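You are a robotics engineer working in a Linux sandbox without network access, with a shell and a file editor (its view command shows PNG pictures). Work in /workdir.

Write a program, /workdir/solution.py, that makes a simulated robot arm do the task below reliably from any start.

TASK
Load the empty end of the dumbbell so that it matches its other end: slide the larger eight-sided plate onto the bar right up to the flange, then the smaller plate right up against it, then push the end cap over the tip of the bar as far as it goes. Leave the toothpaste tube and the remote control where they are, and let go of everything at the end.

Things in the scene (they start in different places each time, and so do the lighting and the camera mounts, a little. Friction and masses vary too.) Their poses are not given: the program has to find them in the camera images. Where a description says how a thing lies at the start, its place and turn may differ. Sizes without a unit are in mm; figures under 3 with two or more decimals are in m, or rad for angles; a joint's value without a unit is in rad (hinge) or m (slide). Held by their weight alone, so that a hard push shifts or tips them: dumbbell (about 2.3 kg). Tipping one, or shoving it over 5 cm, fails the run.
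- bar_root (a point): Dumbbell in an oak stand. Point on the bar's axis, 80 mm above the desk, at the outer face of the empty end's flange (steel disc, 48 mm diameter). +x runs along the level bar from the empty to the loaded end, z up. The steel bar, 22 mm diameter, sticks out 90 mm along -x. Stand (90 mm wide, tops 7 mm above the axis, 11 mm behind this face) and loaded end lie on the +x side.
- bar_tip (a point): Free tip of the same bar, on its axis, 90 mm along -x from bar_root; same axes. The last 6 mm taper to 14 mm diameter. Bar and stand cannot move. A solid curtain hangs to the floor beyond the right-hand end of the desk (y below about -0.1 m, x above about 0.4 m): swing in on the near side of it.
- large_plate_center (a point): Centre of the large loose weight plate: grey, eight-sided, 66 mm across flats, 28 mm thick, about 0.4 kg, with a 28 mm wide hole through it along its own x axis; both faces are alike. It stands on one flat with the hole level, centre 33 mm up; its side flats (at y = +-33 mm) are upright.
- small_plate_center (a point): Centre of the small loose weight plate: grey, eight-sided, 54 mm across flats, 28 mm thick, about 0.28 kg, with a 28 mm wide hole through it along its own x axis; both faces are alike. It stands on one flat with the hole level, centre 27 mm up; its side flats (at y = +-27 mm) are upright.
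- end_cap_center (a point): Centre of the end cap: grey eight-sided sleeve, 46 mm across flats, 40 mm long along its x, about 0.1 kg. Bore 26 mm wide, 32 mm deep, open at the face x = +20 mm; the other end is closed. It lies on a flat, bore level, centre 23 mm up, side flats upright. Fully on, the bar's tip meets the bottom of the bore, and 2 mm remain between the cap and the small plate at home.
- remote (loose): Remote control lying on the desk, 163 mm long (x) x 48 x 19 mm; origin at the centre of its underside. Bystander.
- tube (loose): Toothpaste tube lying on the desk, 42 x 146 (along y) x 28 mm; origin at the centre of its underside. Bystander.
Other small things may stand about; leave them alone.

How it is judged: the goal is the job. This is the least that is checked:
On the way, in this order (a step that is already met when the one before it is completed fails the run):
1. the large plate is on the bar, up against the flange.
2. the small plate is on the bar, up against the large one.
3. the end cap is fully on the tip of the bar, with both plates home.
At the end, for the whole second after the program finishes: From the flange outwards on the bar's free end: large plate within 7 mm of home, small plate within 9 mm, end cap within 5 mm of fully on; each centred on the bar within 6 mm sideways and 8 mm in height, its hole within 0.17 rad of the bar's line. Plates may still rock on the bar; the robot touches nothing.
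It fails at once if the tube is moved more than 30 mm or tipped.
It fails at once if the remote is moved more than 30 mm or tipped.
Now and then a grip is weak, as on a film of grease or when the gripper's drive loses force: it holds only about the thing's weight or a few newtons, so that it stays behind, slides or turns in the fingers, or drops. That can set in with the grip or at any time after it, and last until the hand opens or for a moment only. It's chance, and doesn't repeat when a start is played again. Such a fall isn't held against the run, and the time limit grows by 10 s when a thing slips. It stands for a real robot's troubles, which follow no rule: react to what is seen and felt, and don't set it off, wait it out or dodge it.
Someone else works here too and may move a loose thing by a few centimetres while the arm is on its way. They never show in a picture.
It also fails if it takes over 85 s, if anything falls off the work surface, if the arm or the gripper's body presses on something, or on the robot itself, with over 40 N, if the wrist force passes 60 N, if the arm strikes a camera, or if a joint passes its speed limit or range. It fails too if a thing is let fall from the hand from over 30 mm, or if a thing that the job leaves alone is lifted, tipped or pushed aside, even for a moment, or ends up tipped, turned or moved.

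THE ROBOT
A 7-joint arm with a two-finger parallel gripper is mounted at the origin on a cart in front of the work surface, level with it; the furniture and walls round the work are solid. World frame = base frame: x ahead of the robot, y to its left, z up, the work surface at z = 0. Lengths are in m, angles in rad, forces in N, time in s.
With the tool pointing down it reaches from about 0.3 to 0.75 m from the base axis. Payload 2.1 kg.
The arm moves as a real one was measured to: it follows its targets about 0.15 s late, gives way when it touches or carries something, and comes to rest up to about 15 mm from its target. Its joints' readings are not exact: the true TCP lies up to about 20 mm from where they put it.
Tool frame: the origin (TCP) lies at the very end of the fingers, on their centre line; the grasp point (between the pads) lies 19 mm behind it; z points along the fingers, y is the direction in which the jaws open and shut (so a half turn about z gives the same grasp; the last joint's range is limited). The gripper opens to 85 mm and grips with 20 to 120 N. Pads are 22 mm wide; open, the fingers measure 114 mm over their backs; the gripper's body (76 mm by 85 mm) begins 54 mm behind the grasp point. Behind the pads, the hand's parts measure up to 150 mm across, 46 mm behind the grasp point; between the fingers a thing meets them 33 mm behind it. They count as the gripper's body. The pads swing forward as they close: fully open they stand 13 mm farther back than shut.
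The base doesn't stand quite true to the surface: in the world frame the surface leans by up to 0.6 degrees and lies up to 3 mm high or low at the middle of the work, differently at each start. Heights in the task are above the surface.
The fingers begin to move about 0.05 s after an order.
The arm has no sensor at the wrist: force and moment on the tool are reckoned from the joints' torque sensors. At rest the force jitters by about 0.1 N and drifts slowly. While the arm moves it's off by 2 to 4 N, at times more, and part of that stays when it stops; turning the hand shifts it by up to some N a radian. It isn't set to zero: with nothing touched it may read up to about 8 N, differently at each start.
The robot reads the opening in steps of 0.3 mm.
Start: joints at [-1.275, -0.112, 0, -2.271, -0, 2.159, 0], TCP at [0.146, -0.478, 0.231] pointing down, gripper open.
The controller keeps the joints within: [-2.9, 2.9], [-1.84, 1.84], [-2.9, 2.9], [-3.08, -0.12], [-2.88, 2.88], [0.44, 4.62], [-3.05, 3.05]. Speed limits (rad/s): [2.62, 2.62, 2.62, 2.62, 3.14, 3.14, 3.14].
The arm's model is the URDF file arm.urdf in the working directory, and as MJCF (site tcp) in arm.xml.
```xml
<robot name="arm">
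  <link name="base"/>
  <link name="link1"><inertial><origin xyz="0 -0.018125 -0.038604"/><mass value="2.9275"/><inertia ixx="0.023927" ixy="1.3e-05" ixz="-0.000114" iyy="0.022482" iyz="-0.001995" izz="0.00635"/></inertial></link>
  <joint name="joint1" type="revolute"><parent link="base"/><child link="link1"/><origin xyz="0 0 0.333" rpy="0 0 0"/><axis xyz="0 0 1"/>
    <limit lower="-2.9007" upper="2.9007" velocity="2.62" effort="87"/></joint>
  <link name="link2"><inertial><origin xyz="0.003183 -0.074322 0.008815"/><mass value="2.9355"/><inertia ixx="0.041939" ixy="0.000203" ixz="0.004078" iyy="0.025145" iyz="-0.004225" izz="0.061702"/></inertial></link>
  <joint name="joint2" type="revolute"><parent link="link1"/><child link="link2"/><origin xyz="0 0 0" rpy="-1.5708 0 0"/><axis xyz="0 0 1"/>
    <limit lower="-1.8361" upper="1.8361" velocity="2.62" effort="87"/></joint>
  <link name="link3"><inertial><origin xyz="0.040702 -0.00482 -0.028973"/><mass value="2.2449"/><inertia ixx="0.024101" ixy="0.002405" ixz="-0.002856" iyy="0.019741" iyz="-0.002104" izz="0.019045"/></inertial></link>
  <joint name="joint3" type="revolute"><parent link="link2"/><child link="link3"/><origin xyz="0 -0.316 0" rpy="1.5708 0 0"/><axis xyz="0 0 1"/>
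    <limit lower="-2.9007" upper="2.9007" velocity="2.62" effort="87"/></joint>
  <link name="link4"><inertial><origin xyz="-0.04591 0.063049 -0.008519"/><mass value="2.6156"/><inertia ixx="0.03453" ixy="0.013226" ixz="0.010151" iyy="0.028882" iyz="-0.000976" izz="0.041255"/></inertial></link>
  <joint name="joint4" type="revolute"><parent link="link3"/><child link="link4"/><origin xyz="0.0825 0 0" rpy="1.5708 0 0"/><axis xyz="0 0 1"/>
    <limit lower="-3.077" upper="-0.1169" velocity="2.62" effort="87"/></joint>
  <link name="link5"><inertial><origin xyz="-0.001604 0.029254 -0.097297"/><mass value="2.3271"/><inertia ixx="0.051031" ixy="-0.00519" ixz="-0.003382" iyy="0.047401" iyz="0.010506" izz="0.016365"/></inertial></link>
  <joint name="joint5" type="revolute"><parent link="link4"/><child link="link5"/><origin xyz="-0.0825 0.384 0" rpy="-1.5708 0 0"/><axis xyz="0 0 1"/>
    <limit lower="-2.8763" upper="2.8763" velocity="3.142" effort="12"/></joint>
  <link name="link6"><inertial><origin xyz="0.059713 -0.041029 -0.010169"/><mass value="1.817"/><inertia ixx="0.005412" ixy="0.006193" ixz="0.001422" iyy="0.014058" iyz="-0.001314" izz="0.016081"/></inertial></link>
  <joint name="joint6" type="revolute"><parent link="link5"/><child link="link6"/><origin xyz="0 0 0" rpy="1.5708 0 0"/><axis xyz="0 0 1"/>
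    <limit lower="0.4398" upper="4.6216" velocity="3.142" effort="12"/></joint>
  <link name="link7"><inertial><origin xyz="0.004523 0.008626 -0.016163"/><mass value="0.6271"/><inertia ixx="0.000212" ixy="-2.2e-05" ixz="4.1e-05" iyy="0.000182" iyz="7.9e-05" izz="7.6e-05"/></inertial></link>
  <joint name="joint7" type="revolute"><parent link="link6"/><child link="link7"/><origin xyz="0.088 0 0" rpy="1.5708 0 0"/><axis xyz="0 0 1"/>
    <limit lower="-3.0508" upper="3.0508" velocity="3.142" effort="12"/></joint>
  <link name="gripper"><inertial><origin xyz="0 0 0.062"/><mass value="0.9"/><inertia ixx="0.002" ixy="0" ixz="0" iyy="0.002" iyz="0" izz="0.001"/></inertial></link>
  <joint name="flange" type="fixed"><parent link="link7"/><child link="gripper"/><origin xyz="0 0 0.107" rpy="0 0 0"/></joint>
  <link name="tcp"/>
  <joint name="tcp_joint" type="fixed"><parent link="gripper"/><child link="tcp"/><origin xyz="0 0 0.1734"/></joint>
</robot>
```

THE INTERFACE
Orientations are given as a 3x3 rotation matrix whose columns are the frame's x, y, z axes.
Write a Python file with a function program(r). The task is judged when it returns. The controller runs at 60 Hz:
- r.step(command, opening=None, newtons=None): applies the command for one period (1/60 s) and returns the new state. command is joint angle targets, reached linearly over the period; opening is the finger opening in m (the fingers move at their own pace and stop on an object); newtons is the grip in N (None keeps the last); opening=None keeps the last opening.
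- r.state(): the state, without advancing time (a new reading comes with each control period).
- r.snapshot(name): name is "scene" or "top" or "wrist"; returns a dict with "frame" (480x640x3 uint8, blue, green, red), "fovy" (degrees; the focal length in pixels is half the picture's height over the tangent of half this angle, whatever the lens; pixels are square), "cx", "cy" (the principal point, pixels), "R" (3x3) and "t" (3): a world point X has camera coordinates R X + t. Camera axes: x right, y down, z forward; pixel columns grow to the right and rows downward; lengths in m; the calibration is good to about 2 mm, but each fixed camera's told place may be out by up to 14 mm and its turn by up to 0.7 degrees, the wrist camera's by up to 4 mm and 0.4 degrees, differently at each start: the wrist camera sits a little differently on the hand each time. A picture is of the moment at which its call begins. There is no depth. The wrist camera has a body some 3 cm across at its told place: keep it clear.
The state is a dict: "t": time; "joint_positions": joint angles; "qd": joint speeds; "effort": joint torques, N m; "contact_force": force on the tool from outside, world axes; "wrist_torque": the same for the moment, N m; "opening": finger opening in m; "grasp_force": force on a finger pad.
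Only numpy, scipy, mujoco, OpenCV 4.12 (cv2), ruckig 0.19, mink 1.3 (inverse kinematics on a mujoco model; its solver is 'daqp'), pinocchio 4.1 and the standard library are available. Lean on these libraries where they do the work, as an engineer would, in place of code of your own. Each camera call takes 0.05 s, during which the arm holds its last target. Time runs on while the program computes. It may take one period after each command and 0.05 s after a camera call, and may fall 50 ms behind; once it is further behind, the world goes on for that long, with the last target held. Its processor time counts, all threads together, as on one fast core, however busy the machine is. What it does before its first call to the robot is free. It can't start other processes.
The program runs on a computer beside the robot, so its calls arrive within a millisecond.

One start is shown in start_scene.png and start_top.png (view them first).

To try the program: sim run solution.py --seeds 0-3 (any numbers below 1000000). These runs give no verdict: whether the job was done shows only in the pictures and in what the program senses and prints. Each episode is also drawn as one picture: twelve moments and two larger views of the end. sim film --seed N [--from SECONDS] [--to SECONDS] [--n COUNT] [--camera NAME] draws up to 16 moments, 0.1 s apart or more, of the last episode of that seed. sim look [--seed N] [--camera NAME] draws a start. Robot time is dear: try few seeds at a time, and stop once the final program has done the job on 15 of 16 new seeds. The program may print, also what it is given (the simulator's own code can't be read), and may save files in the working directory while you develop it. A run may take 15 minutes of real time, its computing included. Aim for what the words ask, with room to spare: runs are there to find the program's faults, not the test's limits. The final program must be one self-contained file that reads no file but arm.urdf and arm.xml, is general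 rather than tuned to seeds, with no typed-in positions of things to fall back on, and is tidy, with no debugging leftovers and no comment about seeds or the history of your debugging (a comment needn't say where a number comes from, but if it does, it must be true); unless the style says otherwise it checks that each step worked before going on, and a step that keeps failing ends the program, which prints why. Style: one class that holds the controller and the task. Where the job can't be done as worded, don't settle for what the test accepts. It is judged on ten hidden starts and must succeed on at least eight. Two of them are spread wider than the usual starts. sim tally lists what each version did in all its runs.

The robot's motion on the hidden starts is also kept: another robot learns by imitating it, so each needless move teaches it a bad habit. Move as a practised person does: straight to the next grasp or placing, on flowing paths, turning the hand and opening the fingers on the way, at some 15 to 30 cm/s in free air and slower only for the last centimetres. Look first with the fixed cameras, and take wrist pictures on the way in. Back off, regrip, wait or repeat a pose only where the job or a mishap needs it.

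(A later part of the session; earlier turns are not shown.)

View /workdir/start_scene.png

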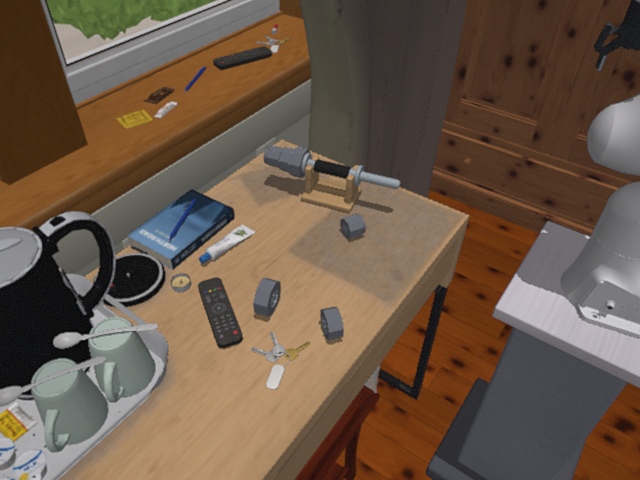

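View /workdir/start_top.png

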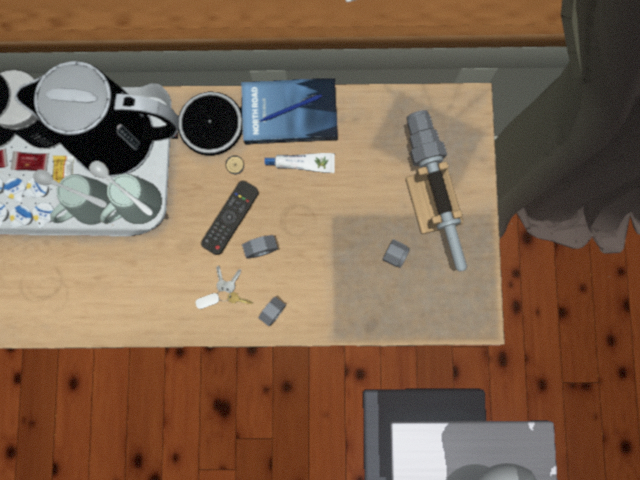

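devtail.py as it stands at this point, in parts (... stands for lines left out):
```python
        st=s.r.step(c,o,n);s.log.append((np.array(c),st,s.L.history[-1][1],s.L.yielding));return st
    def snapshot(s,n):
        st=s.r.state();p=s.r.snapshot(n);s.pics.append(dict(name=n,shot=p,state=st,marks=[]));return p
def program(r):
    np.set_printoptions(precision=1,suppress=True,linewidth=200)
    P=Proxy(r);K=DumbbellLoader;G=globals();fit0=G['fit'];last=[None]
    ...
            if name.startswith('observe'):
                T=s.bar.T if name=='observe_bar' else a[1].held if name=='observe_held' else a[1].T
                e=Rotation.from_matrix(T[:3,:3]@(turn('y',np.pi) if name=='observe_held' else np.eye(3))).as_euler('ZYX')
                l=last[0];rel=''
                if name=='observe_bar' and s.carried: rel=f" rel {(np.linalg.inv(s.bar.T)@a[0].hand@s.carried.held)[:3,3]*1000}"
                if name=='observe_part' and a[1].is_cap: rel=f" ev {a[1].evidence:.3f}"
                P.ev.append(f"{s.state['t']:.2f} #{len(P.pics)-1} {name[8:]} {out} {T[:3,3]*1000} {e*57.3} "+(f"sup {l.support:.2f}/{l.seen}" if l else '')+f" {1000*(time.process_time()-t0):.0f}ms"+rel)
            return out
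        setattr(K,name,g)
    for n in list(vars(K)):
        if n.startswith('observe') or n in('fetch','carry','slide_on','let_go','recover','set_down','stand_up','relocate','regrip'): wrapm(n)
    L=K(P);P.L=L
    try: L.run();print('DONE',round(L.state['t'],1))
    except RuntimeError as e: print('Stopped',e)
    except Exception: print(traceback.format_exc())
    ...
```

```bash
cd /workdir; python - <<'E'
from ed import *
edit([("G=[.6,2,.5,0,.05,3,.012]\n",""),("G[0]","0.8"),("G[1]","2.0"),("G[2]","0.2"),("G[3]","0.05"),
("(velocity + G[4] * self.acceleration + G[5] * error) / G[6]","(velocity + 2.5 * error) / 0.01"),
("-15 * elapsed, 15 * elapsed","-30 * elapsed, 30 * elapsed"),
("[speed, 2.0, 0.7]","[speed, 2.1, 0.8]"),
("PUSH_FORCE = 5.0 ","PUSH_FORCE = 4.5 "),
("HOME_TOLERANCE = 0.003\n","HOME_TOLERANCE = 0.0035\nPICK_TILT = np.radians(50)  # lean of the hand for a part that lies on its face\n"),
("        T=None, held=None, measured=False, on_bar=False, evidence=0.0)","""        T=None,                             # pose in the world
        held=None, gripped=None,            # pose in the tool frame: now, and as first seen there
        place="standing",                   # or "lying" (on a face), "hand", "bar", "lost"
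        measured=False, evidence=0.0)       # seen from the wrist; certainty of the cap's direction"""),
("def standing_poses(p):\n    return [pose(p, turn(\"z\", yaw)) for yaw in np.arange(12) * np.pi / 12]\n",
'''def resting_height(part, place):
    return (part.width if place == "standing" else part.length) / 2


def resting_pose(p, yaw, place):
    return pose(p, turn("zy", yaw, 0.0 if place == "standing" else -np.pi / 2))


def resting_poses(p, place):
    """The distinct ways in which a part can be turned when it rests at p."""
    return [resting_pose(p, yaw, place) for yaw in np.arange(12 if place == "standing" else 3) * np.pi / 12]


def resting_shape(part, place):
    return CAP_EITHER_WAY if part.is_cap and place == "lying" else part.shape


def match_spot(view, part, place, pixel, desk, radius):
    """How well the part, resting near a pixel, explains the picture (up to 2), and its pose there."""
    shape, height = resting_shape(part, place), desk + resting_height(part, place)
    score, T = search(view, shape, resting_poses(unproject(view, pixel, height), place), radius)
    if radius > 0.03:  # the outline changes across the picture
        score, T = search(view, shape, resting_poses(T[:3, 3], place), 0.012)
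    if score < 0.5:
        return score, T
    seen = fit_outline(view, shape, T, spread(0.01, 0.01, 1e-3, 1e-4, 1e-4, 0.2), (4, 3))
    return score + seen.support, seen.T
'''),
("    return np.arctan2(T[1, 0], T[0, 0])",'    """Heading of a frame\'s x axis, taken from its y axis so that it also serves when x points up."""\n    return np.arctan2(-T[0, 1], T[1, 1])'),
("        self.camera = None  ","        self.offset = None          # from places in the overhead view to the same in the readings\n        self.overhead = None        # that view, and how far each of its pixels is from any clutter\n        self.camera = None  "),
("        if self.carried and self.state[\"opening\"] < self.carried.width - 0.005:","        if self.carried and self.watch_grip and self.state[\"opening\"] < self.carried.width - 0.005:"),
("        self.carried = None\n","        self.carried, self.watch_grip = None, False\n"),
("def find_dumbbell(view):",'''def bar_edges(view, shape, T):
    """Outline of the bar's free end as far as the flange, with whatever else `shape` includes."""
    points, normals = outline(view, shape, T, 110)
    keep = (points - T[:3, 3]) @ T[:3, 0] < BAR_LENGTH + 0.009
    return [(points[keep], normals[keep], False)]


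def find_dumbbell(view):'''),
("    return fit_outline(view, BAR, best[1], spread(0.01, 0.01, 1e-4, 1e-4, 1e-4, 0.05), (4, 3)).T","    return fit(view, lambda T: bar_edges(view, BAR, T), best[1], spread(0.01, 0.01, 1e-4, 1e-4, 1e-4, 0.05), (4, 3)).T"),
("def in_sight(view",'''def hide(view, shape, T, scale=1.08):
    """A copy of the view in which the shape's surroundings are marked as hidden."""
    view = reframed(view, np.eye(4))
    for piece in shape:
        middle = piece.mean(0)
        paint(view.hidden, project(view, apply(T, middle + (piece - middle) * scale)))
    return view


def in_sight(view'''),
])
between("BAR = [np.vstack","BAR_END",'''BAR = [np.vstack([circle(0, 0.007), circle(0.006, 0.011), circle(BAR_LENGTH + 0.025, 0.011)]),
       np.vstack([circle(BAR_LENGTH + x, radius) for x, radius in
                  ((0, 0.0235), (0.0005, 0.024), (0.0075, 0.024), (0.008, 0.0235))])]
''')
between("        matches = [[","        chosen =",'''        spots = grey_spots(top)
        matches = [[match_spot(top, part, "standing", spot, 0.0, 0.012) for part in self.parts] for spot in spots]
''')
between("    @staticmethod\n    def match_from_above","    @staticmethod\n    def weigh_cap",'''        bare = ((top.warmth > 0.075) & (top.warmth < 0.36)).astype(np.uint8)
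        for part in self.parts:
            paint(bare, project(top, apply(part.T, np.vstack(part.shape) * 1.25)))
        room = cv2.distanceTransform(cv2.medianBlur(bare, 5), cv2.DIST_L2, 5) * np.linalg.inv(top.T)[2, 3] / top.f
        self.overhead = SimpleNamespace(view=top, room=room)

''')
edit([('''            paint(view.hidden, project(view, apply(self.carried.held, np.vstack(self.carried.shape) * 1.08)))
''','''            view = hide(view, self.carried.shape, self.carried.held)
''')])
between("    def observe_part","    def observe_held",'''    def observe_part(self, view, part):
        """Measure a part that is not in the hand. Returns whether it was seen."""
        if part.place == "bar":
            return self.observe_on_bar(view, part)
        shape, height = resting_shape(part, part.place), resting_height(part, part.place)

        def measure(T):
            seen = fit_outline(view, shape, T, spread(0.02, 0.02, 0.008, 0.008, 0.008, 0.2))
            level = abs(seen.T[2, 3] - height - self.desk) < (0.028 if self.offset is None else 0.016)
            return seen.T if level and seen.seen >= 30 and seen.support > 0.72 else None

        T = measure(part.T) if part.measured else None
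        if T is None:
            score, T = search(view, shape, resting_poses(part.T[:3, 3], part.place), 0.07)
            if part.place == "standing" and T[:3, 0] @ part.T[:3, 0] < 0:
                T = T @ HALF_TURN
            T = measure(T) if score > 0.45 else None
        if T is None:
            return False
        self.note_offset(T[:3, 3] - part.T[:3, 3])
        self.desk += 0.5 * (T[2, 3] - height - self.desk)
        part.T, part.measured = resting_pose(T[:3, 3], heading(T), part.place), True
        if part.is_cap and part.place == "standing":
            self.weigh_cap_direction(part, seam_evidence(view, T))
        return True

    def note_offset(self, offset):
        """The first thing measured from the wrist tells how far off the fixed camera has them all."""
        if self.offset is None:
            self.offset, self.desk = offset, offset[2]
            for thing in (self.bar, *self.parts):
                thing.T = pose(thing.T[:3, 3] + offset, thing.T[:3, :3])

    def loaded(self):
        return [part for part in self.parts if part.place == "bar"]

    def observe_bar(self, view):
        """Update the bar's pose from a wrist picture. Returns whether it was seen."""
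        bar, seen = self.bar, None
        for part in self.loaded():
            view = hide(view, part.shape, part.T, 1.1)

        def measure(T, prior):
            return fit(view, lambda T: bar_edges(view, BAR, T), T, prior, (14, 6, 3, 3))

        if bar.seen_from is not None:
            drift = 0.001 + 0.03 * np.linalg.norm(view.hand[:3, 3] - bar.seen_from[:3, 3])
            seen = measure(bar.T, bar.covariance + spread(drift, drift, drift, 0.001, 0.001, 0.004))
        if (seen is None or seen.support < 0.6) and in_sight(view, bar.T[:3, 3]):
            score, T = search(view, BAR_END, [bar.T], 0.045)
            if score > 0.45:
                seen = measure(T, spread(0.01, 0.01, 0.012, 0.008, 0.008, 0.04))
        if seen is None or seen.seen < 12 or seen.support < 0.6:
            return False
        if seen.covariance[:3, :3].trace() > 0.006 ** 2:
            return False
        T = pose(seen.T[:3, 3], turn("zy", heading(seen.T), -np.arcsin(seen.T[2, 0])))
        self.note_offset(T[:3, 3] - bar.T[:3, 3])
        for part in self.loaded():
            part.T = T @ np.linalg.inv(bar.T) @ part.T
        bar.T, bar.covariance, bar.seen_from = T, seen.covariance, view.hand
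        return True

    def observe_on_bar(self, view, part):
        """Measure where the part hangs on the bar, against the rest of the dumbbell in the same picture."""
        on_bar = np.linalg.inv(self.bar.T)
        rest = BAR + [apply(on_bar @ other.T, other.shape[0]) for other in self.loaded() if other is not part]
        near = reframed(view, self.bar.T)
        alone, expected = hide(near, rest, np.eye(4)), on_bar @ part.T
        hanging = turn("x", np.arctan2(expected[2, 1], expected[1, 1]))
        best = None
        for along in sorted(np.arange(part.home, -0.016, -0.005), key=lambda x: abs(x - expected[0, 3])):
            seen = fit_outline(alone, part.shape, pose([along, 0, -0.0025], hanging),
                               spread(0.005, 0.002, 0.001, 0.2, 0.04, 0.04), (10, 5, 3))
            if seen.seen >= 15 and seen.covariance[0, 0] < 0.0015 ** 2 and seen.support > (best.support if best else 0.6):
                best = seen
                if seen.support > 0.8:
                    break
        if best is None:
            return False
        others = hide(near, part.shape, best.T)
        frame = fit(others, lambda T: bar_edges(others, rest, T), np.eye(4),
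                    spread(0.002, 0.002, 0.001, 0.01, 0.005, 0.01), (8, 4, 3))
        part.T = self.bar.T @ (np.linalg.inv(frame.T) if frame.support > 0.5 else np.eye(4)) @ best.T
        return True

''')
edit([('''        part.held = best.T
        return True
''','''        part.held = best.T
        if part.gripped is None:
            part.gripped = best.T
        return True

    def check_grip(self, part):
        """Raise a mishap if the grip has gone slack or the part has shifted in it."""
        if self.state["grasp_force"] < 0.3 * GRIP_FORCE:
            raise Mishap(f"the grip on the {part.name} has gone slack")
        for reference, shift, tilt in ((part.gripped, 0.004, 0.12), (part.grip, 0.009, 0.25)):
            if reference is not None:
                change = np.linalg.inv(reference) @ part.held
                if np.linalg.norm(change[:3, 3]) > shift or abs(change[0, 2]) > tilt:
                    raise Mishap(f"the {part.name} is sliding in the fingers")
''')])
between("    def grasp_options","    def loading_options",'''    def grasp_options(self, part):
        """Hand poses that grip the part by two flats, with its leading face towards the camera."""
        if part.place == "bar":
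            loading = min(self.loading_options(), key=lambda option: abs(option[0] - self.goal[3]))
            return [self.hand_at_bar(part.grip, self.along_bar(part.T), loading, 0.0025)]
        options = []
        if part.place == "lying":
            for yaw in heading(part.T) + np.arange(8) * np.pi / 4:
                R = turn("zxy", yaw, np.pi, -PICK_TILT)
                options.append(hand_vector(pose(part.T[:3, 3] + 0.006 * UP + GRIP_DEPTH * R[:, 2], R), 0.0))
            return options
        for T in (part.T,) if part.is_cap else (part.T, part.T @ HALF_TURN):
            hand = hand_vector(T @ np.linalg.inv(part.grip), 0.0)
            for twist in hand[3] + np.array([-2 * np.pi, 0, 2 * np.pi]):
                if abs(twist) <= (np.pi + 0.05 if part.is_cap else WRIST_REACH + 0.08):
                    options.append(np.r_[hand[:3], np.clip(twist, -WRIST_REACH, WRIST_REACH), hand[4:]])
        return options

''')
between("    def stages_from","def program",'''    def stages_from(self, part):
        """The choices of (twist, roll) for fetching and loading this part and those after it."""
        return [stage for p in itertools.dropwhile(lambda p: p is not part, self.parts)
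                for stage in ([hand[3:5] for hand in self.grasp_options(p)], self.loading_options())]

    def choose_grasp(self, part):
        options = self.grasp_options(part)
        if part.place == "lying":
            return self.choose_leaning(part, options)
        return options[self.least_turning(self.goal[3], self.stages_from(part))]

    def before(self, part, grasp):
        """Where the last straight approach to a grasp begins."""
        if part.place == "lying":
            return backed_off(grasp, 0.09)
        return backed_off(grasp, max(self.desk + HOVER - grasp[2], 0.075))

    def hand_at_bar(self, held, along, loading, lower=0.0):
        """Hand pose that has a held part's centre on the bar's line, `along` from the tip."""
        twist, roll = loading
        return hand_vector(self.bar.T @ pose([along, 0, -lower], turn("x", -roll)) @ np.linalg.inv(held), twist)

    def along_bar(self, T):
        return (T[:3, 3] - self.bar.T[:3, 3]) @ self.bar.T[:3, 0]

    def clearances(self, points, part):
        """Room between each point and each piece of the dumbbell or part other than `part` (first axis)."""
        local = apply(np.linalg.inv(self.bar.T), points)
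        rooms = []
        for x0, x1, half_width, top in DUMBBELL_PLAN:
            beside = np.hypot(local[..., 0] - np.clip(local[..., 0], x0, x1), local[..., 1]) - half_width
            rooms.append(np.maximum(beside, local[..., 2] + BAR_HEIGHT - top))
        for other in self.parts:
            if other is not part:
                offset = points - other.T[:3, 3]
                beside = np.linalg.norm(offset[..., :2], axis=-1) - np.hypot(other.width, other.length) / 2
                rooms.append(np.maximum(beside, offset[..., 2] - other.width / 2))
        return np.array(rooms)

    def bare_desk(self, points):
        """How far the desk is bare round the places under the points."""
        places = (points - self.offset) * [1, 1, 0] + 0.01 * UP
        return sample(self.overhead.room, project(self.overhead.view, places)[None])[0]

    def plan_carry(self, part, goal):
        """The shortest low way from here to `goal` that keeps the carried part clear of everything."""
        x, y = part.length / 2, part.width / 2
        body = np.vstack([apply(part.held, box((-x, x), np.linspace(-y, y, 5), (-y,))),
                          box((-0.012, 0.012), (-y - 0.012, y + 0.012), (0,)),
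                          box((-0.015, 0.015), (-y - 0.022, y + 0.022), (-0.04,))])

        def room(hands):
            return self.clearances(np.array([apply(hand_matrix(hand), body) for hand in hands]), part).min((1, 2))

        start = self.goal
        beside = goal[:3] + 0.09 * self.bar.T[:3, 1] * np.sign((start[:3] - goal[:3]) @ self.bar.T[:3, 1])
        ways = []
        for rise in (0.0, 0.02, 0.04, 0.06, 0.085):
            lifted = np.r_[start[:2], goal[2] + rise]
            for corners in ([], [beside + rise * UP]) + (([goal[:3] + rise * UP],) if rise else ()):
                length = np.linalg.norm(np.diff([lifted, *corners, goal[:3]], axis=0), axis=1).sum()
                ways.append((length + 2 * rise, lifted, corners))
        needed = np.minimum(0.014, np.minimum(room([start]), room([goal])) - 0.003)
        best = (-np.inf, None)
        for _, lifted, corners in sorted(ways, key=lambda way: way[0]):
            lift = self.stroke(np.r_[lifted - start[:3], 0, 0, 0], self.clock)
            strokes = [lift] + self.route(start + lift.change, corners, goal, (lift.start + lift.end) / 2 - 0.03)
            times = np.linspace(self.clock, max(s.end for s in strokes), 36)
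            spare = (room([goal - self.outstanding(strokes, t) for t in times]) - needed).min()
            if spare > best[0]:
                best = (spare, strokes)
            if spare >= 0:
                break
        return best[1]

    def free_spots(self, part):
        """Places for the part's centre where it can be stood and gripped again, nearest first."""
        steps = np.arange(-0.3, 0.301, 0.02)
        here, height = self.goal[:3] * [1, 1, 0], self.desk + part.width / 2
        spots = here + box(steps, steps, (height,))
        reach = np.hypot(*spots[:, :2].T)
        free = ((self.bare_desk(spots) > 0.055) & (reach > 0.37) & (reach < 0.68)
                & (self.clearances(spots * [1, 1, 0] - UP, part).min(0) > 0.06))
        return sorted([np.r_[part.T[:2, 3], height], *spots[free]], key=lambda p: np.linalg.norm(p[:2] - here[:2]))

    def choose_leaning(self, part, options):
        """The steeply leaning hand pose that the arm can take and that keeps clearest of everything."""
        body = np.vstack([box((-0.012, 0.012), (-0.057, 0.057), (-0.02,)),
                          box((-0.02, 0.02), (-0.075, 0.075), (-0.065,)),
                          box((-0.04, 0, 0.04), (-0.043, 0, 0.043), (-0.075, -0.11, -0.15)),
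                          box((-0.09,), (-0.03, 0.005), (-0.125, -0.16)),
                          box((-0.06, 0.06), (-0.06, 0.06), (-0.2, -0.3))])
        ranked = []
        for hand in options:
            T = hand_matrix(hand)
            points = np.vstack([apply(T, body), apply(hand_matrix(backed_off(hand, 0.09)), body)])
            outward = T[:2, 2] @ hand[:2] / np.hypot(*hand[:2])  # fingers pointing outward lock the wrist
            room = self.clearances(points, part).min()
            if outward < 0.2 and room > 0.004 and points[:, 1].min() > -0.09:
                lowness = np.clip(self.desk + 0.11 - points[:, 2], 0, None)
                clutter = lowness[self.bare_desk(points) < 0.01].sum()
                ranked.append((clutter - 10 * min(room, 0.02) + 0.03 * abs(hand[3]), hand))
        for _, hand in sorted(ranked, key=lambda item: item[0]):
            if self.reachable(hand):
                return hand
        return None

    def reachable(self, hand):
        """Whether the arm can go from where it is to the hand pose, and draw back from there."""
        arm = mink.Configuration(self.model, self.ik.q)
        for waypoint in (*np.linspace(self.goal, hand, 16), backed_off(hand, 0.09)):
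            self.solve_ik(arm, waypoint, 3)
            if np.abs(self.tcp_task.compute_error(arm)).max() > 0.01:
                return False
        return True

    # ------------------------------------------------------------ the task

    def run(self):
        self.survey()
        for part, following in itertools.zip_longest(self.parts, self.parts[1:]):
            self.load(part, following)
        self.finish()

    def load(self, part, following):
        for attempt in range(ATTEMPTS):
            try:
                if attempt:
                    self.recover(part)
                if part.place == "lying":
                    self.stand_up(part)
                on_bar = part.place == "bar"
                self.fetch(part)
                self.slide_on(part, self.goal[3:5] if on_bar else self.carry(part))
                self.leave(part, following)
                return
            except Mishap as mishap:
                print(f"{self.state['t']:.1f} s: {mishap}")
        self.brake()
        self.carried = None
        self.finish()
        raise RuntimeError(f"could not load the {part.name} in {ATTEMPTS} attempts")

    def head_for(self, part):
        """Set off for the start of the approach to the part, unless already on the way. Returns the grasp."""
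        grasp = self.choose_grasp(part)
        if grasp is None:
            raise RuntimeError(f"the {part.name} lies where the hand cannot stand it up")
        goal = self.before(part, grasp)
        if np.abs(goal - self.goal).max() > 0.002:
            corners = [SWING_POINT] if self.goal[1] < -0.15 else []
            self.add(self.route(self.goal, corners, goal, self.clock + max(self.time_left() - 0.4, 0)))
        return grasp

    def fetch(self, part):
        """Go to the part, measuring it on the way in, and grip it."""
        grasp = self.head_for(part)

        def update():
            view, _ = self.look()
            if self.bar.seen_from is None:
                self.observe_bar(view)
            found = self.in_frame(part.T[:3, 3]) and self.observe_part(view, part)
            return found, min(self.grasp_options(part), key=lambda hand: abs(hand[3] - grasp[3]))

        self.opening = min(part.width + FINGER_ROOM * (1 if part.place == "standing" else 1.4), 0.085)
        seen_at = -np.inf
        while self.time_left() > 0.42 or self.clock - seen_at > 0.4:
            if self.time_left() < -0.45:
                part.place = "lost"
                raise Mishap(f"the {part.name} is not where it was")
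            wanted = self.time_left() < 1.1 and self.in_frame(part.T[:3, 3])
            if self.look_due() and (wanted or self.bar.seen_from is None and self.in_frame(self.bar.T[:3, 3])):
                found, grasp = update()
                seen_at = self.clock if found else seen_at
                self.steer(self.before(part, grasp))
            else:
                self.step()

        self.move(grasp, 0.17 if part.place == "standing" else 0.1, overlap=0.42)
        free, missed = self.force.copy(), 0
        while self.time_left() + DELAY > 0.08:
            if self.look_due() and self.time_left() > 0.4 and part.place != "bar":
                found, grasp = update()
                missed = 0 if found else missed + 1
                if missed > 1 or np.linalg.norm((grasp - self.goal)[:4] * [1, 1, 0, 0.03]) > 0.012:
                    raise Mishap(f"the {part.name} has moved")
                self.steer(grasp)
            else:
                self.step()
            if self.force[2] - free[2] > 8:
                raise Mishap(f"the fingers met something on the way to the {part.name}")

        self.opening = 0.0
        self.finish()
        self.yielding = True
        self.wait_until(lambda: self.state["grasp_force"] > 0.5 * GRIP_FORCE
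                        and self.state["opening"] < part.width + 0.002, 0.5)
        if abs(self.state["opening"] - part.width) > 0.004 or self.state["grasp_force"] < 0.3 * GRIP_FORCE:
            raise Mishap(f"the fingers have no firm hold on the {part.name}'s flats")
        centre = apply(np.linalg.inv(self.tcp()), part.T[:3, 3]) * [1, 0, 1]
        part.held = pose(centre, turn("y", np.pi / 2 + PICK_TILT if part.place == "lying" else np.pi))
        part.gripped, part.place = None, "hand"
        self.carried, self.watch_grip, self.payload = part, True, part.weight

    def carry(self, part):
        """Bring the part in line with the bar, a little before its tip. Returns the hand's (twist, roll)."""
        stages = self.stages_from(part)[1:]
        loading = stages[0][self.least_turning(self.goal[3], stages)]
        standoff = self.standoff(part)
        self.add(self.plan_carry(part, self.hand_at_bar(part.held, -standoff, loading)))
        self.yielding, self.last_look = False, self.clock
        bar_seen, held_seen = -np.inf, self.clock
        while self.time_left() > 0.32 or self.clock - bar_seen > 0.35:
            if self.time_left() < -1.0:
                raise Mishap("the bar is not to be seen")
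            near = self.time_left() < 0.9 and self.in_frame(self.bar.T[:3, 3])
            if self.look_due(0.2 if near else 0.3):
                view, in_tool = self.look()
                if self.observe_held(in_tool, part):
                    held_seen = self.clock
                elif self.clock - held_seen > 0.55:
                    raise Mishap(f"the {part.name} is not where it should be in the fingers")
                self.check_grip(part)
                if near and self.observe_bar(view):
                    bar_seen = self.clock
                self.steer(self.hand_at_bar(part.held, -standoff, loading))
            else:
                self.step()
        return loading

    def standoff(self, part):
        """How far before the tip the part's centre comes into line; less if the bar is close to the arm."""
        return part.length / 2 + np.clip(np.hypot(*self.bar.T[:2, 3]) - 0.34, 0.02, 0.036)

    def slide_on(self, part, loading):
        """Thread the part over the tip and push it gently until it stops."""
        entry, free = -part.length / 2, None
        legs = ((entry + 0.008, 0.055, 0.0), (part.home - 0.006, 0.11, 0.0005), (part.home + 0.008, 0.035, 0.0015))
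        at, stopped = self.along_bar(self.tcp() @ part.held), False
        for along, speed, lower in legs:
            if stopped or along < at:
                continue
            self.move(self.hand_at_bar(part.held, along, loading, lower), speed, overlap=0.32 if free is None else 0.22)
            end = self.clock + self.time_left() + (DELAY if along > part.home else -0.22)
            while self.clock < end and not stopped:
                meeting = entry - 0.006 < at < entry + 0.008 or at > part.home - 0.025
                if self.look_due(0.2 if at < entry else 0.35) and not meeting:
                    view, in_tool = self.look()
                    if at < entry and self.observe_held(in_tool, part):
                        self.check_grip(part)
                    self.observe_bar(view)
                    self.steer(self.hand_at_bar(part.held, along, loading, lower))
                else:
                    self.step()
                at, push = self.along_bar(self.tcp() @ part.held), -self.force @ self.bar.T[:3, 0]
                self.yielding = at > entry - 0.002
                if free is None or not self.yielding:
                    free = push if free is None else free + 0.2 * (push - free)
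                lag = self.along_bar(hand_matrix(self.planned(self.clock - DELAY)) @ part.held) - at
                stopped = lag > 0.008 or lag > 0.003 and push - free > PUSH_FORCE
        self.brake()
        if part.home - at > 0.007:
            raise Mishap(f"the {part.name} stuck {1000 * (part.home - at):.0f} mm short of home")

    def let_go(self, part, place):
        """Open the fingers and start to draw them out."""
        part.T, part.place = self.tcp() @ part.held, place
        self.carried, self.payload, self.opening = None, 0.0, min(part.width + FINGER_ROOM, 0.085)
        if not self.wait_until(lambda: self.state["opening"] > part.width + 0.002, 1.5):
            raise RuntimeError("the fingers do not open")
        self.yielding = False
        self.move(backed_off(self.goal, max(self.desk + HOVER - self.goal[2], 0.078)), overlap=1.0)

    def leave(self, part, following):
        """Let go and head for the next part, checking on the way out that this one is home."""
        self.let_go(part, "bar")
        clear = self.clock + self.time_left() - 0.12
        if following:
            self.head_for(following)
        self.wait_until(lambda: self.clock > clear, 2.0)
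        if not self.observe_on_bar(self.look()[0], part):
            part.place = "lost"
            raise Mishap(f"the {part.name} is not to be seen on the bar")
        short = part.home - self.along_bar(part.T)
        if short > HOME_TOLERANCE:
            raise Mishap(f"the {part.name} is {1000 * short:.0f} mm short of home")

    # ------------------------------------------------------------ after a mishap

    def recover(self, part):
        """Get the hand free and above everything, knowing where the part is."""
        self.watch_grip = False
        self.brake()
        self.finish()
        if self.carried:
            T = self.tcp() @ part.held
            along = self.along_bar(T)
            in_line = np.linalg.norm(apply(np.linalg.inv(self.bar.T), T[:3, 3])[1:]) < 0.012
            if self.holding() and in_line and along > (0.005 if part.is_cap else 0.012):
                self.let_go(part, "bar")
                self.finish()
                return
            if self.holding() and in_line and along > -self.standoff(part):
                self.move(shifted(self.goal, -(along + self.standoff(part)) * self.bar.T[:3, 0]), 0.08)
                self.finish()
            self.yielding = False
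            if self.holding() and self.set_down(part):
                return
            part.T, part.place = self.tcp() @ part.held, "lost"
            self.carried, self.payload = None, 0.0
        self.yielding, self.opening = False, min(part.width + FINGER_ROOM, 0.085)
        self.wait_until(lambda: self.state["opening"] > part.width + 0.002, 0.3)
        height = self.desk + (0.2 if part.place == "lost" else HOVER)
        self.move(backed_off(self.goal, max(height - self.goal[2], 0.0)), overlap=1.0)
        if part.place == "lost":
            self.relocate(part)

    def holding(self):
        return self.state["opening"] > 0.03 and self.state["grasp_force"] > 0.3

    def set_down(self, part):
        """Stand the held part on the nearest free spot, to grip it afresh. Returns whether that worked."""
        T = pose(self.free_spots(part)[0], turn("z", heading(self.tcp() @ part.held)))
        goal = hand_vector(T @ np.linalg.inv(part.held), self.goal[3])
        goal[3] = np.clip(goal[3], -WRIST_REACH, WRIST_REACH)
        goal[5] = np.clip(goal[5], -0.3, 0.3)
        if np.linalg.norm((goal - self.goal)[:2]) > 0.015:
            self.add(self.plan_carry(part, np.r_[goal[:2], max(self.goal[2], goal[2] + 0.04), goal[3:]]))
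        return self.lower_and_let_go(part, goal)

    def lower_and_let_go(self, part, goal):
        self.move(shifted(goal, -0.002 * UP), 0.07, overlap=0.3)
        self.finish(early=self.strokes[-1].profile.duration - 0.3)
        free = self.force[2]
        self.wait_until(lambda: self.time_left() < -DELAY or self.force[2] - free > part.weight + 3
                        or not self.holding(), 5.0)
        self.brake()
        if not self.holding():
            return False
        self.let_go(part, "standing")
        part.T = resting_pose(np.r_[part.T[:2, 3], self.desk + part.width / 2], heading(part.T), "standing")
        part.measured = False
        return True

    def stand_up(self, part):
        """Turn a part that lies on its face onto a flat: grip it leaning one way, set it down leaning the other."""
        self.fetch(part)
        self.yielding = False
        self.move(shifted(self.goal, 0.07 * UP))
        self.finish()
        for spot in self.free_spots(part)[:40:3]:
            goal = self.choose_leaning(part, [hand_vector(pose(spot, turn("z", yaw)) @ np.linalg.inv(part.held), 0.0)
                                              for yaw in np.arange(12) * np.pi / 6])
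            if goal is not None:
                break
        else:
            raise RuntimeError(f"there is no room to stand the {part.name} up")
        self.add(self.plan_carry(part, shifted(goal, 0.04 * UP)))
        if not self.lower_and_let_go(part, goal):
            raise Mishap(f"the {part.name} slipped out of the fingers")
        part.evidence = 0.0

    def relocate(self, part):
        """Find a lost part: on the bar, on the desk under the hand, or else with the overhead camera."""
        self.move(np.r_[self.goal[:4], 0, 0])
        self.finish()
        view, _ = self.look()
        local = apply(np.linalg.inv(self.bar.T), part.T[:3, 3])
        if local[0] > -part.length / 2 and np.linalg.norm(local[1:]) < 0.02 and self.observe_on_bar(view, part):
            part.place = "bar"
            return
        if self.find_on_desk(view, part, [project(view, np.r_[self.goal[:2], self.desk])], 0.15):
            return
        self.add(self.route(self.goal, [], np.r_[SWING_POINT, self.goal[3:]], self.clock))
        self.finish()
        top = reframed(make_view(self.robot.snapshot("top")), pose(-self.offset))
        self.state = self.robot.state()
        if not self.find_on_desk(top, part, grey_spots(top), 0.012):
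            raise RuntimeError(f"the {part.name} is nowhere to be seen")

    def find_on_desk(self, view, part, pixels, radius):
        view = hide(view, BAR, self.bar.T)
        for other in self.parts:
            if other is not part:
                view = hide(view, other.shape, other.T)
        score, T, place = max(((*match_spot(view, part, place, pixel, self.desk, radius), place)
                               for pixel in pixels for place in ("standing", "lying")),
                              key=lambda match: match[0], default=(0.0, None, None))
        if score < 1.25:
            return False
        part.T, part.place, part.measured, part.evidence = T, place, False, 0.0
        return True


''')
edit([("def shifted(hand, shift):\n    return hand + np.r_[shift, 0, 0, 0]\n",'''def shifted(hand, shift):
    """The hand pose moved without turning."""
    T = hand_matrix(hand)
    return hand_vector(pose(T[:3, 3] + shift, T[:3, :3]), hand[3])


def backed_off(hand, distance):
    return shifted(hand, -distance * hand_matrix(hand)[:3, 2])
'''),
('''        self.tcp_task.set_target(mink.SE3.from_matrix(hand_matrix(self.planned(self.clock))))
        for _ in range(2):
            self.ik.integrate_inplace(mink.solve_ik(self.ik, [self.tcp_task, self.elbow_task], 1.0, "daqp",
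                                                    damping=1e-6, limits=self.ik_limits), 1.0)
''','''        self.solve_ik(self.ik, self.planned(self.clock), 2)
'''),
("    def step(self, lead",'''    def solve_ik(self, arm, hand, iterations):
        self.tcp_task.set_target(mink.SE3.from_matrix(hand_matrix(hand)))
        for _ in range(iterations):
            arm.integrate_inplace(mink.solve_ik(arm, [self.tcp_task, self.elbow_task], 1.0, "daqp",
                                                damping=1e-6, limits=self.ik_limits), 1.0)

    def step(self, lead'''),
('''    def route(self, corners, goal, start):
        """Strokes from the present goal by way of the corners, turning the hand evenly on the way."""
        legs = np.diff([self.goal[:3], *corners, goal[:3]], axis=0)
        turning = self.stroke(np.r_[0, 0, 0, goal[3:] - self.goal[3:]], start)''','''    def route(self, origin, corners, goal, start):
        """Strokes from `origin` round the corners to `goal`, turning the hand evenly on the way."""
        legs = np.diff([origin[:3], *corners, goal[:3]], axis=0)
        turning = self.stroke(np.r_[0, 0, 0, goal[3:] - origin[3:]], start)'''),
("        self.strokes = [s for s in self.strokes if s.end > self.clock - 0.5]\n","        self.strokes = [s for s in self.strokes if s.end > self.clock - 2.0]\n"),
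("default=-np.inf) - self.clock","default=self.clock - 2.0) - self.clock"),
])
edit([("if n.startswith('observe') or n in(","if n.startswith('observe') or n in('leave',"),("                l=last[0];rel=''","                l=last[0];rel=''\n                if name=='observe_on_bar': rel=f' SHORT {1000*(a[1].home-s.along_bar(a[1].T)):.1f}'"),
("    try: L.run();print('DONE',round(L.state['t'],1))","    if 'inject' in G: inject(L)\n    try: L.run();print('DONE',round(L.state['t'],1),[e.split('SHORT')[1] for e in P.ev if 'SHORT' in e])")],'devtail.py')
edit([("t-.07","t-.09")],'show.py')
E
bash dev.sh 2,5,7,8 | grep -v drawn; python show.py 5 ep
```

View /workdir/m.png

```text
seed 2: ran (26.13 s, 0.1 s of it while the program computed)
  peaks (forces smoothed over 0.04 s; joint_speed as a share of its limit): {'wrist_N': 11.16, 'joint_speed': 0.72}; upsets: ['large_plate was moved 19 mm at 3.6 s']
  printed:
    DONE 24.8 [' 1.3', ' 1.0', ' 0.9']
seed 5: stopped at 29.57 s: the program stopped with an error, or used up its computing time (29.57 s, 0.16 s of it while the program computed)
  peaks (forces smoothed over 0.04 s; joint_speed as a share of its limit): {'wrist_N': 10.92, 'joint_speed': 0.75}
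  printed:
    Traceback (most recent call last):
      File "/workdir/dev.py", line 1283, in program
        fn=f'data/tmp_{os.urandom(4).hex()}.pkl';pickle.dump((P.log,P.pics,P.ev),open(fn,'wb'));print("FILE",fn)
                                                 ~~~~~~~~~~~^^^^^^^^^^^^^^^^^^^^^^^^^^^^^^^^^^^
    OSError: [Errno 27] File too large
    12.1 s: the fingers met something on the way to the small plate
    18.9 s: the small plate is 4 mm short of home
    DONE 29.6 [' 0.0', ' 4.1', ' 3.8', ' 4.2', ' 0.9', ' -0.7']
seed 7: ran (25.85 s, 0.27 s of it while the program computed)
  peaks (forces smoothed over 0.04 s; joint_speed as a share of its limit): {'wrist_N': 10.58, 'joint_speed': 0.72}
  printed:
    DONE 24.5 [' 1.0', ' 0.4', ' 1.4']
seed 8: ran (27.68 s, 0.18 s of it while the program computed)
  peaks (forces smoothed over 0.04 s; joint_speed as a share of its limit): {'wrist_N': 12.77, 'joint_speed': 0.7}; upsets: ['large_plate was moved 16 mm at 3.3 s']
  printed:
    3.5 s: the large plate has moved
    DONE 26.4 [' 0.4', ' 0.5', ' 1.4']
4 run
0.15 == fetch large plate goal [ 145.7 -478.2  229.8] [-0.   0.  -0.2]
2.22 #3 bar False [418.6 144.5  80. ] [ 6. -0.  0.]  1ms
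2.48 #4 bar False [418.6 144.5  80. ] [ 6. -0.  0.]  1ms
2.75 #5 bar False [418.6 144.5  80. ] [ 6. -0.  0.]  1ms
3.02 #6 bar False [418.6 144.5  80. ] [ 6. -0.  0.] sup 1.00/19 6ms
3.28 #7 bar False [418.6 144.5  80. ] [ 6. -0.  0.] sup 0.17/36 10ms
3.55 #8 bar True [433.7 142.4  87.5] [ 5.6 -0.1  0. ] sup 0.94/36 9ms
3.55 #8 part False [447.4 377.2  40.5] [50.7 -0.  -0. ] sup 1.00/27 12ms
3.82 #9 part True [449.6 380.6  36.1] [51.3  0.   0. ] sup 0.99/70 10ms
4.08 #10 part True [448.8 379.6  35. ] [51.  0.  0.] sup 0.96/70 6ms
4.35 #11 part True [447.3 380.2  36.6] [51.2  0.   0. ] sup 0.94/70 3ms
5.22 == carry large plate goal [447.3 380.2  22.6] [10.9  0.   0. ]
5.78 #12 held True [ -1.7   0.2 -15.1] [0.2 1.2 0. ] sup 0.88/99 9ms
6.30 #13 held True [ -1.7   0.2 -15.2] [0.3 1.3 0.1] sup 0.92/99 6ms
6.82 #14 held True [ -1.6   0.1 -15.2] [0.2 1.1 0.1] sup 0.83/99 8ms
7.05 #15 held True [ -1.6   0.1 -15.2] [0.2 1.1 0.2] sup 0.86/99 8ms
7.05 #15 bar False [433.7 142.4  87.5] [ 5.6 -0.1  0. ] sup 1.00/9 12ms rel [-34.6 108.9  -0. ]
7.27 #16 held True [ -1.6   0.2 -15.2] [0.3 1.1 0.1] sup 0.86/100 9ms
7.27 #16 bar True [431.7 143.3  84.6] [ 5.8 -0.2 -0. ] sup 1.00/17 12ms rel [-45.9  75.5   2. ]
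7.48 #17 held True [ -1.6   0.2 -15.2] [0.4 1.1 0.1] sup 0.86/100 9ms
7.48 #17 bar True [431.5 143.2  83.8] [ 6.  -0.2 -0. ] sup 1.00/21 12ms rel [-48.5  39.6   2.5]
7.58 == slide_on large plate goal [380.6 137.6  68.3] [166.5   0.2  -1.3]
7.70 #18 held True [ -1.6   0.2 -15.2] [0.4 1.1 0. ] sup 0.89/100 7ms
7.70 #18 bar True [431.3 143.5  85. ] [ 6.1 -0.3  0. ] sup 1.00/20 4ms rel [-51.1  18.8  -2. ]
7.92 #19 held True [ -1.6   0.2 -15.2] [ 0.5  1.1 -0. ] sup 0.91/100 7ms
7.92 #19 bar True [431.2 143.2  84.8] [ 6.3 -0.4  0. ] sup 0.90/21 4ms rel [-45.   -3.   -0.6]
8.13 #20 held True [ -1.6   0.2 -15.2] [ 0.4  1.2 -0.1] sup 0.91/100 5ms
8.13 #20 bar True [431.4 142.7  85.5] [ 6.5 -0.5  0. ] sup 1.00/27 8ms rel [-33.5   3.6   1. ]
8.35 #21 held True [ -1.5   0.2 -15.2] [ 0.5  1.1 -0.1] sup 0.86/100 10ms
8.35 #21 bar True [431.5 142.4  85.3] [ 6.6 -0.5  0. ] sup 0.96/28 8ms rel [-23.7  -0.3  -0.6]
8.77 #22 bar True [433.2 142.   85.7] [ 6.6 -0.5  0. ] sup 0.94/34 7ms rel [-3.6  1.5  0.2]
9.18 #23 bar False [433.2 142.   85.7] [ 6.6 -0.5  0. ] sup 0.50/30 8ms rel [39.5  0.3  0.3]
10.02 == recover large plate goal [511.6 150.7  69.8] [170.6   0.4  -1.7]
late steps []
```

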